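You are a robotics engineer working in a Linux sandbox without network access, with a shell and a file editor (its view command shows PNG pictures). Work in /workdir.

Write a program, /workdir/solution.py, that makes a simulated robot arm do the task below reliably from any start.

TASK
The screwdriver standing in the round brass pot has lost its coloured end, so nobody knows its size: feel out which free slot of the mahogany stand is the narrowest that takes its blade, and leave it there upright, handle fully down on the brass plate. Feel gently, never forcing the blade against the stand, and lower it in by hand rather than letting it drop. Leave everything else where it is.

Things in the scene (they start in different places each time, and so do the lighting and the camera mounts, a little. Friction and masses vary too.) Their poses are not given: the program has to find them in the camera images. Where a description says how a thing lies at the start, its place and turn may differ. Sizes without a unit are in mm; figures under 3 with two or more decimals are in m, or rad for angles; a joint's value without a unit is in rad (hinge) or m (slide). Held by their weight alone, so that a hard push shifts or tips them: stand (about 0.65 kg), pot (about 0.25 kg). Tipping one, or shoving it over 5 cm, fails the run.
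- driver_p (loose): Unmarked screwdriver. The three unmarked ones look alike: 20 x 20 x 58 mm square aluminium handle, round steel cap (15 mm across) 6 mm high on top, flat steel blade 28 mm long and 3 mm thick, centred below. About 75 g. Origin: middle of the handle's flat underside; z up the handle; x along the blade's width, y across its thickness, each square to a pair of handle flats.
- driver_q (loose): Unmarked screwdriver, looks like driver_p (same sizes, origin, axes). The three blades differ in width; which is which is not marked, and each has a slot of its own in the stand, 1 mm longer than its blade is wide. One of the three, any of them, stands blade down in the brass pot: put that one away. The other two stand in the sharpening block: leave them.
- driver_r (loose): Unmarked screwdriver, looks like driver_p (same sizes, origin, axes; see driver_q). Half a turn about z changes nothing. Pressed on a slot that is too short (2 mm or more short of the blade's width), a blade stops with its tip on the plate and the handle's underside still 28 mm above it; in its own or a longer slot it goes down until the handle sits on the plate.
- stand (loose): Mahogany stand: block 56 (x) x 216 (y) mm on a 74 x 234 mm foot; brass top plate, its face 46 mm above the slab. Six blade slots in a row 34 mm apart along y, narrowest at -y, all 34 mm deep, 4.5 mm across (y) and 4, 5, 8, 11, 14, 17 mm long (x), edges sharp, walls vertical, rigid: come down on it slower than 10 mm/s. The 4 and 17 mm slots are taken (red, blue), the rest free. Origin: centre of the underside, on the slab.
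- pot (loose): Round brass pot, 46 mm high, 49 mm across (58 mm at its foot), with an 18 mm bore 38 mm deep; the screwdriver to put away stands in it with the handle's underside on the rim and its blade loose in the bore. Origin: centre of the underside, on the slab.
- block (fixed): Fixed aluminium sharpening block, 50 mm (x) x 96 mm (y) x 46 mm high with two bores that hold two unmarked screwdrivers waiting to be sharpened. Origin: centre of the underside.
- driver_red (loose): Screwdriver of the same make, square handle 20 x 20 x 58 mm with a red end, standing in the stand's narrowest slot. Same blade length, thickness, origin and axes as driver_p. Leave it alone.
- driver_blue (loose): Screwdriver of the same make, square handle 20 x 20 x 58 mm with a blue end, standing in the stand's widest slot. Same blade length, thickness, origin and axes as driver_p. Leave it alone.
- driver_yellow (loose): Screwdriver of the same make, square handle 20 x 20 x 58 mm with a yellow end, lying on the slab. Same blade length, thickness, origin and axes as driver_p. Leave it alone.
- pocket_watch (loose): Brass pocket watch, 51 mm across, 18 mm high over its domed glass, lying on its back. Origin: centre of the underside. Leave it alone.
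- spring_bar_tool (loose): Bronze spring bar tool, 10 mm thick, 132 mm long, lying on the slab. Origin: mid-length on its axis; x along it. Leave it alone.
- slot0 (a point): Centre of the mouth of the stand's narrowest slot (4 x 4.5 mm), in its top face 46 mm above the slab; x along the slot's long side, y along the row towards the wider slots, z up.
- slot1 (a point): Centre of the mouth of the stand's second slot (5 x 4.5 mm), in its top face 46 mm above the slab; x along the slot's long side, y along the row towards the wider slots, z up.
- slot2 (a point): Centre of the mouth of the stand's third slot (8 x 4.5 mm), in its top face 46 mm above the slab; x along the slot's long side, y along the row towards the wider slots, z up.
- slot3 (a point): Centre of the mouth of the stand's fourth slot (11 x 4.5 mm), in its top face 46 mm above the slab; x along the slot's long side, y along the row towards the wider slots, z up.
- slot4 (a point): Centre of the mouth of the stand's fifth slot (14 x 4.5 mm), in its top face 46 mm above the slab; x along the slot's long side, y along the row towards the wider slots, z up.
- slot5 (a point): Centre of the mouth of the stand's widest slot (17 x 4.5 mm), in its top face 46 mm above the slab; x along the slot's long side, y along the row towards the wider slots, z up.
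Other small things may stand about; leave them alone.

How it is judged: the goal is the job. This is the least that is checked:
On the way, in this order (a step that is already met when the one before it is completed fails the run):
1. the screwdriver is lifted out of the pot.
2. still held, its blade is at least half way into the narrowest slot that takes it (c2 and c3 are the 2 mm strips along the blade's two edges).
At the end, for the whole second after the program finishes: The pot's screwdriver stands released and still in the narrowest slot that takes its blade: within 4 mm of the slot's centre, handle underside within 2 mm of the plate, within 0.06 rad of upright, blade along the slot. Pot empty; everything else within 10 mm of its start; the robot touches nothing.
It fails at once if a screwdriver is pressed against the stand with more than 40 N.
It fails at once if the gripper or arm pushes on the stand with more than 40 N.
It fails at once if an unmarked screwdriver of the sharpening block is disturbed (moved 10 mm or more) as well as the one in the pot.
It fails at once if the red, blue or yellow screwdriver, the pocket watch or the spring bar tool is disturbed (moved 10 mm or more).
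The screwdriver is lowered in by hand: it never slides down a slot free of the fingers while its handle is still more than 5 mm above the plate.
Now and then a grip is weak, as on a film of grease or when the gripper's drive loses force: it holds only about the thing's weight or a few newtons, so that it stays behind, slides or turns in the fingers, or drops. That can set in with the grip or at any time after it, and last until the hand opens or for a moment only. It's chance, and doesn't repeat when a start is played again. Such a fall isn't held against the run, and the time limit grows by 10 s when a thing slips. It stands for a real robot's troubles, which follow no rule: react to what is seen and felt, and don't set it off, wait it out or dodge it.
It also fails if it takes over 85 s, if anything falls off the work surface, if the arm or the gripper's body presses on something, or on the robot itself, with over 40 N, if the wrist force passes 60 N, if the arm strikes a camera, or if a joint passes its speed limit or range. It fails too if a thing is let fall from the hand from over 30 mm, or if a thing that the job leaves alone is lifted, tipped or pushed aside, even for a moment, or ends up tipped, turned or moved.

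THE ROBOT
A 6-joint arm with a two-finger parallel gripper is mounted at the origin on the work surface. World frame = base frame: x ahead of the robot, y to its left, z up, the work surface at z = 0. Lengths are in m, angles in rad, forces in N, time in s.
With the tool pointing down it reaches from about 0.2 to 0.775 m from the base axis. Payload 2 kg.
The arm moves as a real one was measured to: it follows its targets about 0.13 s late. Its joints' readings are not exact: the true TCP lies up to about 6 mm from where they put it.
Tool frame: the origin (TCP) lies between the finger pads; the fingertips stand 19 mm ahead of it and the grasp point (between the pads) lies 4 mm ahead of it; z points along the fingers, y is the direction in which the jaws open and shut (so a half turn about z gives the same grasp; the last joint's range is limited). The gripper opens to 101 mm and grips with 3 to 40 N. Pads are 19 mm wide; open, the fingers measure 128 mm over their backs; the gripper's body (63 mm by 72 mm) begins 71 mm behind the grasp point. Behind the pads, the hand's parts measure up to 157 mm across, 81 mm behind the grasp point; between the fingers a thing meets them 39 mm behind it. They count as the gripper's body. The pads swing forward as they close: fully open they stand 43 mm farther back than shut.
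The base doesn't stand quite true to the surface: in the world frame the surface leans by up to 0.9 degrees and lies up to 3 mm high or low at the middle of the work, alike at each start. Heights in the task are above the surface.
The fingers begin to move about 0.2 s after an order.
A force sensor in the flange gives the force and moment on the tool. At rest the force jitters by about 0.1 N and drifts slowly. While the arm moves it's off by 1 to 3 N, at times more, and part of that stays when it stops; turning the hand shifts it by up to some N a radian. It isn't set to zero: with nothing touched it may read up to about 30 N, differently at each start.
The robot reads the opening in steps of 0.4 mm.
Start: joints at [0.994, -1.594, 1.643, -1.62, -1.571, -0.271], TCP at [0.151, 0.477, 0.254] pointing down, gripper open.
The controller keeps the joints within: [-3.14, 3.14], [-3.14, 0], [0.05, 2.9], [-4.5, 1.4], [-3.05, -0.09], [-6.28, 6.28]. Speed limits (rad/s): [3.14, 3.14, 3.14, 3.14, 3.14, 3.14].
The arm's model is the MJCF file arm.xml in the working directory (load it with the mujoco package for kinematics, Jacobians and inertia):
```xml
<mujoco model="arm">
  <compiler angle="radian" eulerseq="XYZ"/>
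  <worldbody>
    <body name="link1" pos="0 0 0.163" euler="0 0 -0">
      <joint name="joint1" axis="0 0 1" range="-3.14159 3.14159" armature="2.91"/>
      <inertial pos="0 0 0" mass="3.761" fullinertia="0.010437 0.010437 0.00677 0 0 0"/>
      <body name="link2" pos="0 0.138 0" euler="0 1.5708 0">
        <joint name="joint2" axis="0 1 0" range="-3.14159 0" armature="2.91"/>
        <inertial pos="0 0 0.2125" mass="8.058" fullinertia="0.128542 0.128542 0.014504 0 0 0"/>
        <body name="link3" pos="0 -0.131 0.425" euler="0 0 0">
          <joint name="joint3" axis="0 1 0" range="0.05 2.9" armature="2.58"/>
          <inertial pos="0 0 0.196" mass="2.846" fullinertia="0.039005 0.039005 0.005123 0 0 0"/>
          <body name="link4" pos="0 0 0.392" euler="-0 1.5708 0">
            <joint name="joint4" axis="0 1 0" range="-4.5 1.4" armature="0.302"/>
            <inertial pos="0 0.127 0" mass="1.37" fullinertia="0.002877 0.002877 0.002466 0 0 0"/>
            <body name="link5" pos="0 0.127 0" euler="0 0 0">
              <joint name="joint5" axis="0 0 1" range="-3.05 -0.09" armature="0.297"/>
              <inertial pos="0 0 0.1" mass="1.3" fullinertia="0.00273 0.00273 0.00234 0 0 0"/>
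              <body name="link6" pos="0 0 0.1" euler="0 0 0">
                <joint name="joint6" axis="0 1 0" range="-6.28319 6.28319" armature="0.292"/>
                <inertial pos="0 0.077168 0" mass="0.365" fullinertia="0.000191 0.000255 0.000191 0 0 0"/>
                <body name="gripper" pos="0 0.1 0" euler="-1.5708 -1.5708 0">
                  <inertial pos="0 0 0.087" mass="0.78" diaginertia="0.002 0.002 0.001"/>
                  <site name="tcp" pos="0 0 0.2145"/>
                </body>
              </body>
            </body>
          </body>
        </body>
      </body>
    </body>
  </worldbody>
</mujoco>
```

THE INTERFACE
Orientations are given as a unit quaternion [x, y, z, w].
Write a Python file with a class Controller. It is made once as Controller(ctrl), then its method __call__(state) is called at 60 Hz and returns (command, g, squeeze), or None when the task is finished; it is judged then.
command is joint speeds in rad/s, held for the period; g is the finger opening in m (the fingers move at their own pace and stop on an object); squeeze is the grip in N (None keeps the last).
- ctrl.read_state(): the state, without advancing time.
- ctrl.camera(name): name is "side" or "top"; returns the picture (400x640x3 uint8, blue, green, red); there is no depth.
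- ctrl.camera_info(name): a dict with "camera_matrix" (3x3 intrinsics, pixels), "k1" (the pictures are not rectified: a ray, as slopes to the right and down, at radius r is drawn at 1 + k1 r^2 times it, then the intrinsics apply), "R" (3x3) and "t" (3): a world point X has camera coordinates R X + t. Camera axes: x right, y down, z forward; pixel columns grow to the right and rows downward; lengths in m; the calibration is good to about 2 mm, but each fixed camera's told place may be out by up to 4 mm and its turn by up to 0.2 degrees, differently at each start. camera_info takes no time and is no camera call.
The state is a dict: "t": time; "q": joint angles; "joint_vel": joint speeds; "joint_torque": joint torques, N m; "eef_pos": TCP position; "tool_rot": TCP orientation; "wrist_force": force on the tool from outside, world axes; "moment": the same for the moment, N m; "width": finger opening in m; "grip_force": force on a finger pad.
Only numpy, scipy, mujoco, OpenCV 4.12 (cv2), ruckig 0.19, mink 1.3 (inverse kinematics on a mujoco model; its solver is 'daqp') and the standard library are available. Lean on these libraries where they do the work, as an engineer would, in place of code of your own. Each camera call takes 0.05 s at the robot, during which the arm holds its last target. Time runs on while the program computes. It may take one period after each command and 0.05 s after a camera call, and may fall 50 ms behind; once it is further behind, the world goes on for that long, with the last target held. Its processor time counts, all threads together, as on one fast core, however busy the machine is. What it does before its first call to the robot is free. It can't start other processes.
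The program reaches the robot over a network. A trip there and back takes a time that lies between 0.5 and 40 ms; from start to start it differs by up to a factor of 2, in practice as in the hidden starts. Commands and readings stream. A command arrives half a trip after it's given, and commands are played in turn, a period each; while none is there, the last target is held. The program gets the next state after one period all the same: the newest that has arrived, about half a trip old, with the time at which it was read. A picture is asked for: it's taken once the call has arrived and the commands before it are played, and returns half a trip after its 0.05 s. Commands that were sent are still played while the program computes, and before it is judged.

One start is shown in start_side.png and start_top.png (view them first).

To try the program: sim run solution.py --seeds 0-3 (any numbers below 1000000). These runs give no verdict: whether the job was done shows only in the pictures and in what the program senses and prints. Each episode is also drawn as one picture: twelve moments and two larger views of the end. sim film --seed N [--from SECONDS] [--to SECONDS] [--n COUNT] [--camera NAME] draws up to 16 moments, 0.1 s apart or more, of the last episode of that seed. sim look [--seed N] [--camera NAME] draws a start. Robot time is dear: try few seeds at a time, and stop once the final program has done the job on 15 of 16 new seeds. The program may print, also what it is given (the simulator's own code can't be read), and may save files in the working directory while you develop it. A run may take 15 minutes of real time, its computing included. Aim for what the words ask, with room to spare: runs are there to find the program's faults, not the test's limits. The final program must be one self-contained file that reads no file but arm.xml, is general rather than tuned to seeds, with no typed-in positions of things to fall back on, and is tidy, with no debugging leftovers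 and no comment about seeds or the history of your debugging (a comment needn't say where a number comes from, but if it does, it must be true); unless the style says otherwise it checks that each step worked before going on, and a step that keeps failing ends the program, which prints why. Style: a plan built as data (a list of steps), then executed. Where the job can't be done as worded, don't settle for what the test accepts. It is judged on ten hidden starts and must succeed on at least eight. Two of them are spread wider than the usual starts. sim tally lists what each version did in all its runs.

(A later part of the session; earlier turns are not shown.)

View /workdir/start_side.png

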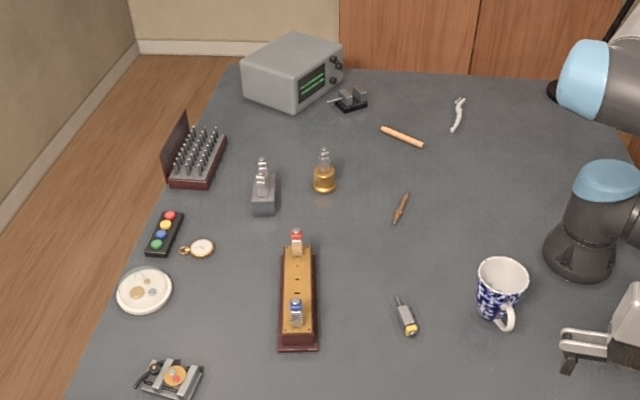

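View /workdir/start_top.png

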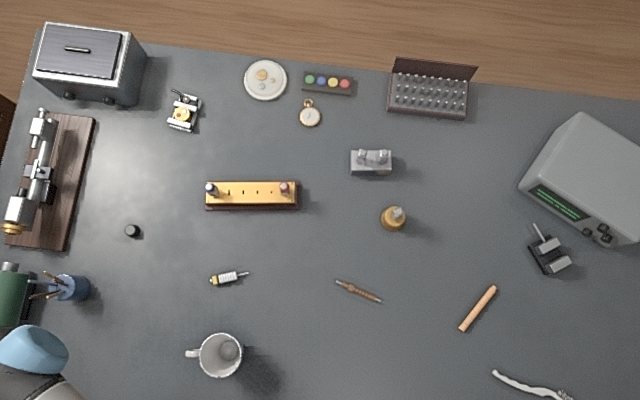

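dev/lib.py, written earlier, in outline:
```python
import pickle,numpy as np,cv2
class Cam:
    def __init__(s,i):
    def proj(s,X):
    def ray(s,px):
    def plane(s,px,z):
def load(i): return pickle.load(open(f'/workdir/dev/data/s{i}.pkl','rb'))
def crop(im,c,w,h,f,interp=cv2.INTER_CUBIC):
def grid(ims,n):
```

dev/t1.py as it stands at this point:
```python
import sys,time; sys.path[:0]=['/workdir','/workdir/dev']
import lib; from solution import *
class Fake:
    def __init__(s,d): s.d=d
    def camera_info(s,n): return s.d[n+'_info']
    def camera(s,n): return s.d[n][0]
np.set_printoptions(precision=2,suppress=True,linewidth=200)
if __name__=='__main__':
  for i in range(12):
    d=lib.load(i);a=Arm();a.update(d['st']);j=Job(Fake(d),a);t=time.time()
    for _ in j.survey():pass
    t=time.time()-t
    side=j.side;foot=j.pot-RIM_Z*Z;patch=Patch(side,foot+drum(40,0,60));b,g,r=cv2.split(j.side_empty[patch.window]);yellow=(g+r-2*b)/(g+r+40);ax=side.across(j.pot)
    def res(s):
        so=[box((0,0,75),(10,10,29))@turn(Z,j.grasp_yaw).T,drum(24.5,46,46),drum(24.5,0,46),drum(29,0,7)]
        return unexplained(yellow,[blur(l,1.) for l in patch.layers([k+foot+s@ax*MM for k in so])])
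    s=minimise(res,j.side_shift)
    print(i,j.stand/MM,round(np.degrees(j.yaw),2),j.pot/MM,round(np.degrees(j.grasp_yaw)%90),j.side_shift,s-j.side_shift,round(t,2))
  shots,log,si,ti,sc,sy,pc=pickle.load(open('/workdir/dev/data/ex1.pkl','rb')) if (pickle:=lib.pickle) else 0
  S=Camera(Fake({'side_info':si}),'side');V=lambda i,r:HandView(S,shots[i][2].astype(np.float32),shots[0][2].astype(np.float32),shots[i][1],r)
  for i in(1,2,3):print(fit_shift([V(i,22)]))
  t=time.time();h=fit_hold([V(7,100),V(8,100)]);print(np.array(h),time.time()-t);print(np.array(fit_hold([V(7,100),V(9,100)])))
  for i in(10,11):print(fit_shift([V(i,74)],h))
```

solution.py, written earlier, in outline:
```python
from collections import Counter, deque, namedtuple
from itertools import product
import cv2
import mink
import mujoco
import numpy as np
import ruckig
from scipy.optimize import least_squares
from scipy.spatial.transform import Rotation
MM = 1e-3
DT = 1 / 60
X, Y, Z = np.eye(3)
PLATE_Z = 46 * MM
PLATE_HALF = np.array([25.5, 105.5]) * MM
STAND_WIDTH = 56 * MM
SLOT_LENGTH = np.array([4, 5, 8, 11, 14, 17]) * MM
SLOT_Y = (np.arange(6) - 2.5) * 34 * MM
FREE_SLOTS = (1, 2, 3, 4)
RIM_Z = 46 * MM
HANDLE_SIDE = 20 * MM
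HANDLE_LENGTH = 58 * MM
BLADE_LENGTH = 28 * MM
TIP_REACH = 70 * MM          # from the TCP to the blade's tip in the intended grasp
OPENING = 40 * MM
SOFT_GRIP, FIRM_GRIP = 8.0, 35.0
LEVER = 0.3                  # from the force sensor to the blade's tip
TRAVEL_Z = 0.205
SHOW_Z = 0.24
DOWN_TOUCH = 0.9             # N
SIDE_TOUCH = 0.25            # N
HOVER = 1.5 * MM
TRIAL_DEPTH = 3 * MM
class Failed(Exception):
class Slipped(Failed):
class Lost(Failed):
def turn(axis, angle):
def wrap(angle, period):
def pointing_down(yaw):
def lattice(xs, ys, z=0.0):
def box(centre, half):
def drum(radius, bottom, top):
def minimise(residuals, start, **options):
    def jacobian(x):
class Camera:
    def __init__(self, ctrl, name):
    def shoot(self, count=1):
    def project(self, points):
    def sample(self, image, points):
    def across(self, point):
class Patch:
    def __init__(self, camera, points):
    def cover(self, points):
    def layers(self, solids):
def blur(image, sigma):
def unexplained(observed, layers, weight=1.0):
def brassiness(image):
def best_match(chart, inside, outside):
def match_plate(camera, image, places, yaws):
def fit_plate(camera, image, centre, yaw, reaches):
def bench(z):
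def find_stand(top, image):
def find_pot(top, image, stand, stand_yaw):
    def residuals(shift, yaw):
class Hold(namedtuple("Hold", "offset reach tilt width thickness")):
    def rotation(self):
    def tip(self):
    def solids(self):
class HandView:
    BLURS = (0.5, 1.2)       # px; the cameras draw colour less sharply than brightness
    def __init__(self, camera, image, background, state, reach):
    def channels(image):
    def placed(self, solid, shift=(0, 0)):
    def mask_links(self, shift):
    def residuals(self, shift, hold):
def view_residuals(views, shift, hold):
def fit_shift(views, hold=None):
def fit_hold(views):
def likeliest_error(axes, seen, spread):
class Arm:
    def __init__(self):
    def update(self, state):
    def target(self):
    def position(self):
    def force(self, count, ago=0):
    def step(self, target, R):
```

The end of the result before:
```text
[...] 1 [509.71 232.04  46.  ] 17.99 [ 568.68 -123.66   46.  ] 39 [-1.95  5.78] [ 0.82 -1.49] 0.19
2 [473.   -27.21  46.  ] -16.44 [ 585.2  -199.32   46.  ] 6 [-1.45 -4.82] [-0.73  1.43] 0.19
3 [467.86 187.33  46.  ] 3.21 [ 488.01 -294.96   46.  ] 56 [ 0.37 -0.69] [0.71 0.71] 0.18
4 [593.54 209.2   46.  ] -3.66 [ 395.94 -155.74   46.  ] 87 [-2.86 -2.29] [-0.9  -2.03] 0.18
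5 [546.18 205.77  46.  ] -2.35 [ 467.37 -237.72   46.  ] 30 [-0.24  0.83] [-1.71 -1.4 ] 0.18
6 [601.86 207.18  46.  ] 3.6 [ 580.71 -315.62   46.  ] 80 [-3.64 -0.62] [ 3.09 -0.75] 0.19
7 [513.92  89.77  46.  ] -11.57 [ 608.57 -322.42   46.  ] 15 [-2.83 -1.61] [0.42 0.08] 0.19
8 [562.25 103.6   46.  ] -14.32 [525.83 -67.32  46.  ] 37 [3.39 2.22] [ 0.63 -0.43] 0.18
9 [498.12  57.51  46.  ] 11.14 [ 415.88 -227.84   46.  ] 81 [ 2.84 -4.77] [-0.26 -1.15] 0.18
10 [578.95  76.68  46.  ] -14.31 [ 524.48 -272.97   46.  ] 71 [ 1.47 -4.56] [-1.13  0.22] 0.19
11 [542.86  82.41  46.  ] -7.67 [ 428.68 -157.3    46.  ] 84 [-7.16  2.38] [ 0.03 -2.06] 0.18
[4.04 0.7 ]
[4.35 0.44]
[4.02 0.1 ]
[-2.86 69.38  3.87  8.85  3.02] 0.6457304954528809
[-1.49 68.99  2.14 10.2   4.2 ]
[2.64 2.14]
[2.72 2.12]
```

```bash
cd /workdir; cat > dev/rec.py <<'E'
import sys,pickle,numpy as np; sys.path.insert(0,'/workdir')
import solution
class Spy:
    def __init__(s,c,o): s.c=c;s.o=o
    def camera_info(s,n): return s.c.camera_info(n)
    def camera(s,n):
        im=s.c.camera(n);s.o.shots.append((n,s.o.st,im));return im
class Controller:
    def __init__(s,c):
        s.c=c;s.shots=[];s.log=[];s.inner=solution.Controller(Spy(c,s));s.hook()
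    def hook(s): pass
    def tick(s,st,out): return out
    def save(s):
        k=int(abs(s.c.camera_info('top')['t'][0])*1e7);print('log',k)
        pickle.dump((s.shots,s.log,s.c.camera_info('side'),s.c.camera_info('top')),open(f'/workdir/dev/data/run_{k}.pkl','wb'))
    def __call__(s,st):
        s.st=st
        try: out=s.tick(st,s.inner(st))
        except Exception:
            s.save();raise
        a=s.inner.arm
        s.log.append((st['t'],*a.target,*a.position,*st['wrist_force'],*st['moment'],st['width'],st['grip_force']))
        if out is None or 84.5<st['t']<84.52: s.save()
        return out
E
time sim run dev/rec.py --seeds 0-1
```

```text
seed 0: ran (38.88 s, 0.48 s of it while the program computed)
  peaks (forces smoothed over 0.04 s; joint_speed as a share of its limit): {'wrist_N': 4.67, 'joint_speed': 0.56}
  printed:
      0.0 s  survey: stand at [0.435 0.148], pot at [ 0.438 -0.166]
      2.9 s  sight_hand: corrected by [-0.9  0.7 -0.5] mm
      5.3 s  grasp: holding 19.3 mm with 36 N
      6.6 s  lift: out of the pot
    [-0.4 69.2  1.   9.7  3.5]
      9.7 s  inspect: the blade lies along the jaws
     14.3 s  touch_plate: plate corrected by [-2.6  3.  -0.8] mm
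     22.2 s  gauge_blade: the blade feels 10.0 mm wide; middle -0.14
       peck 3 0.0 0.0 True
       walls 1 -0.63 1.42
       walls 0 0.02 1.1
     27.4 s  find_slot: the 11 mm slot takes it, with 1.1 mm play
       peck 2 0.0 0.0 -0.16
     29.0 s  try_narrower: the 8 mm slot refuses it
       peck 3 0.0 0.0 True
     35.5 s  seat: handle on the plate, blade 27.6 mm deep
     37.5 s  release: hand clear
    log 443210
seed 1: ran (52.47 s, 0.81 s of it while the program computed)
  peaks (forces smoothed over 0.04 s; joint_speed as a share of its limit): {'wrist_N': 4.24, 'joint_speed': 0.57}
  printed:
      0.0 s  survey: stand at [0.51  0.232], pot at [ 0.569 -0.124]
      2.9 s  sight_hand: corrected by [ 6.2 -1.5  1.7] mm
      5.4 s  grasp: holding 19.0 mm with 38 N
      6.7 s  lift: out of the pot
    [-4.2 70.7  2.6  3.8  8.6]
      9.9 s  inspect failed: the blade lies across the jaws; a finger would meet the next handle
     15.2 s  put_back: standing in the pot
     19.0 s  grasp: holding 19.0 mm with 37 N
     20.2 s  lift: out of the pot
    [ 1.4 66.5  0.1  9.1  6.5]
     23.4 s  inspect: the blade lies along the jaws
     27.1 s  touch_plate: plate corrected by [4.2 1.1 3.6] mm
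     34.9 s  gauge_blade: the blade feels 9.9 mm wide; middle -1.81
       peck 3 0.0 0.0 0.04
       peck 3 0.0 -1.1 True
       walls 1 -1.77 1.7
       walls 0 -0.02 1.07
     41.0 s  find_slot: the 11 mm slot takes it, with 1.1 mm play
       peck 2 0.0 0.0 -0.22
     42.6 s  try_narrower: the 8 mm slot refuses it
       peck 3 0.0 0.0 True
     49.1 s  seat: handle on the plate, blade 27.6 mm deep
     51.1 s  release: hand clear
    log 105807
seed 0 drawn, picture: /workdir/pics/film_15_0.png
seed 1 drawn, picture: /workdir/pics/film_15_1.png
2 run

real	1m26.902s
user	0m0.024s
sys	0m0.004s
```

View /workdir/pics/film_15_1.png

```bash
cd /workdir/dev; cat > pl.py <<'E'
import sys; from lib import *
shots,log,si,ti=pickle.load(open(f'data/run_{sys.argv[1]}.pkl','rb'));L=np.array(log);A=L[(L[:,0]>float(sys.argv[2]))&(L[:,0]<float(sys.argv[3]))]
t=A[:,0];m=np.median(A,0);B=A-m
plot(t,[('x',np.array([A[:,1],A[:,4]])*1e3),('y',np.array([A[:,2],A[:,5]])*1e3),('z',np.array([A[:,3],A[:,6]])*1e3),('fx(m)',-B[:,11]/.3),('fy(m)',B[:,10]/.3),('fz',B[:,9]),('w',A[:,13]*1e3),('g',A[:,14])],'p.png',H=150)
E
cat > hv.py <<'E'
import sys; sys.path[:0]=['/workdir']
from t1 import *; import pickle
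def drawv(v,sh,h,H=520):
    f=8;im=cv2.resize(v.raw[v.patch.window].clip(0,255).astype(np.uint8),None,fx=f,fy=f,interpolation=cv2.INTER_CUBIC)
    for B in v.pads+(h.solids() if h else []):
        P=(v.patch.camera.project(v.placed(B,sh))-v.patch.pixels[0,0,:2]+.5)*f;cv2.polylines(im,[cv2.convexHull(P.astype(np.int32))],True,(0,0,255),1)
    return cv2.resize(im,None,fx=H/im.shape[0],fy=H/im.shape[0])[:H]
def views(k):
    shots,log,si,ti=pickle.load(open(f'/workdir/dev/data/run_{k}.pkl','rb'));S=Camera(Fake({'side_info':si}),'side')
    sd=[s for s in shots if s[0]=='side'];bg=np.mean([sd[0][2],sd[1][2]],0,dtype=np.float32)
    def V(s,r):
        v=HandView(S,s[2].astype(np.float32),bg,s[1],r);v.raw=s[2];return v
    sh=[s for s in sd[2:] if s[1]['eef_pos'][2]>.22 and s[1]['width']<.025]
    return [[V(sh[i+1],100),V(sh[i],100)] for i in range(0,len(sh)-1,2)]
if __name__=='__main__':
    o=[]
    for k in sys.argv[1:]:
        for vs in views(k):
            h=fit_hold(vs);sh=fit_shift(vs,h);print(k,np.array(h),h.tip/MM,sh);o+=[drawv(v,sh,h) for v in vs]
    W=max(i.shape[1] for i in o);cv2.imwrite('a.png',lib.grid([np.pad(i,((0,520-i.shape[0]),(0,W-i.shape[1]),(0,0))) for i in o],4))
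E
python pl.py 105807 34 51; python hv.py 443210 105807
```

View /workdir/dev/p.png

View /workdir/dev/a.png

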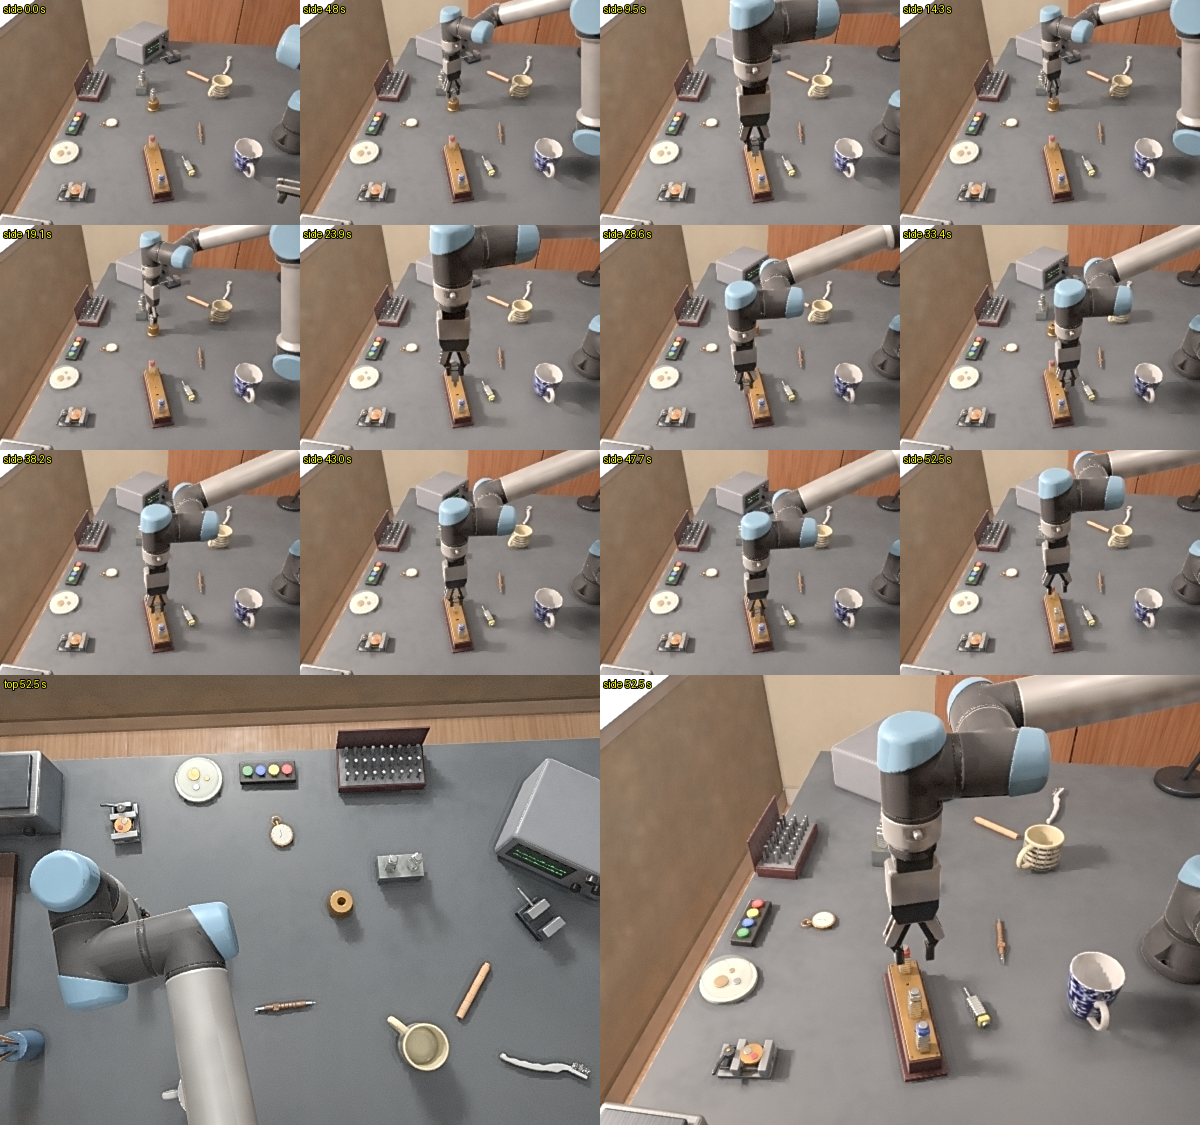

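```text
443210 [-0.36 69.18  1.02  9.7   3.53] [ 0.87  0.   69.17] [1.09 3.41]
105807 [-4.16 70.68  2.57  3.78  8.61] [-0.99  0.   70.61] [0.69 4.42]
105807 [ 1.42 66.47  0.07  9.1   6.52] [ 1.5   0.   66.47] [0.95 4.04]
```

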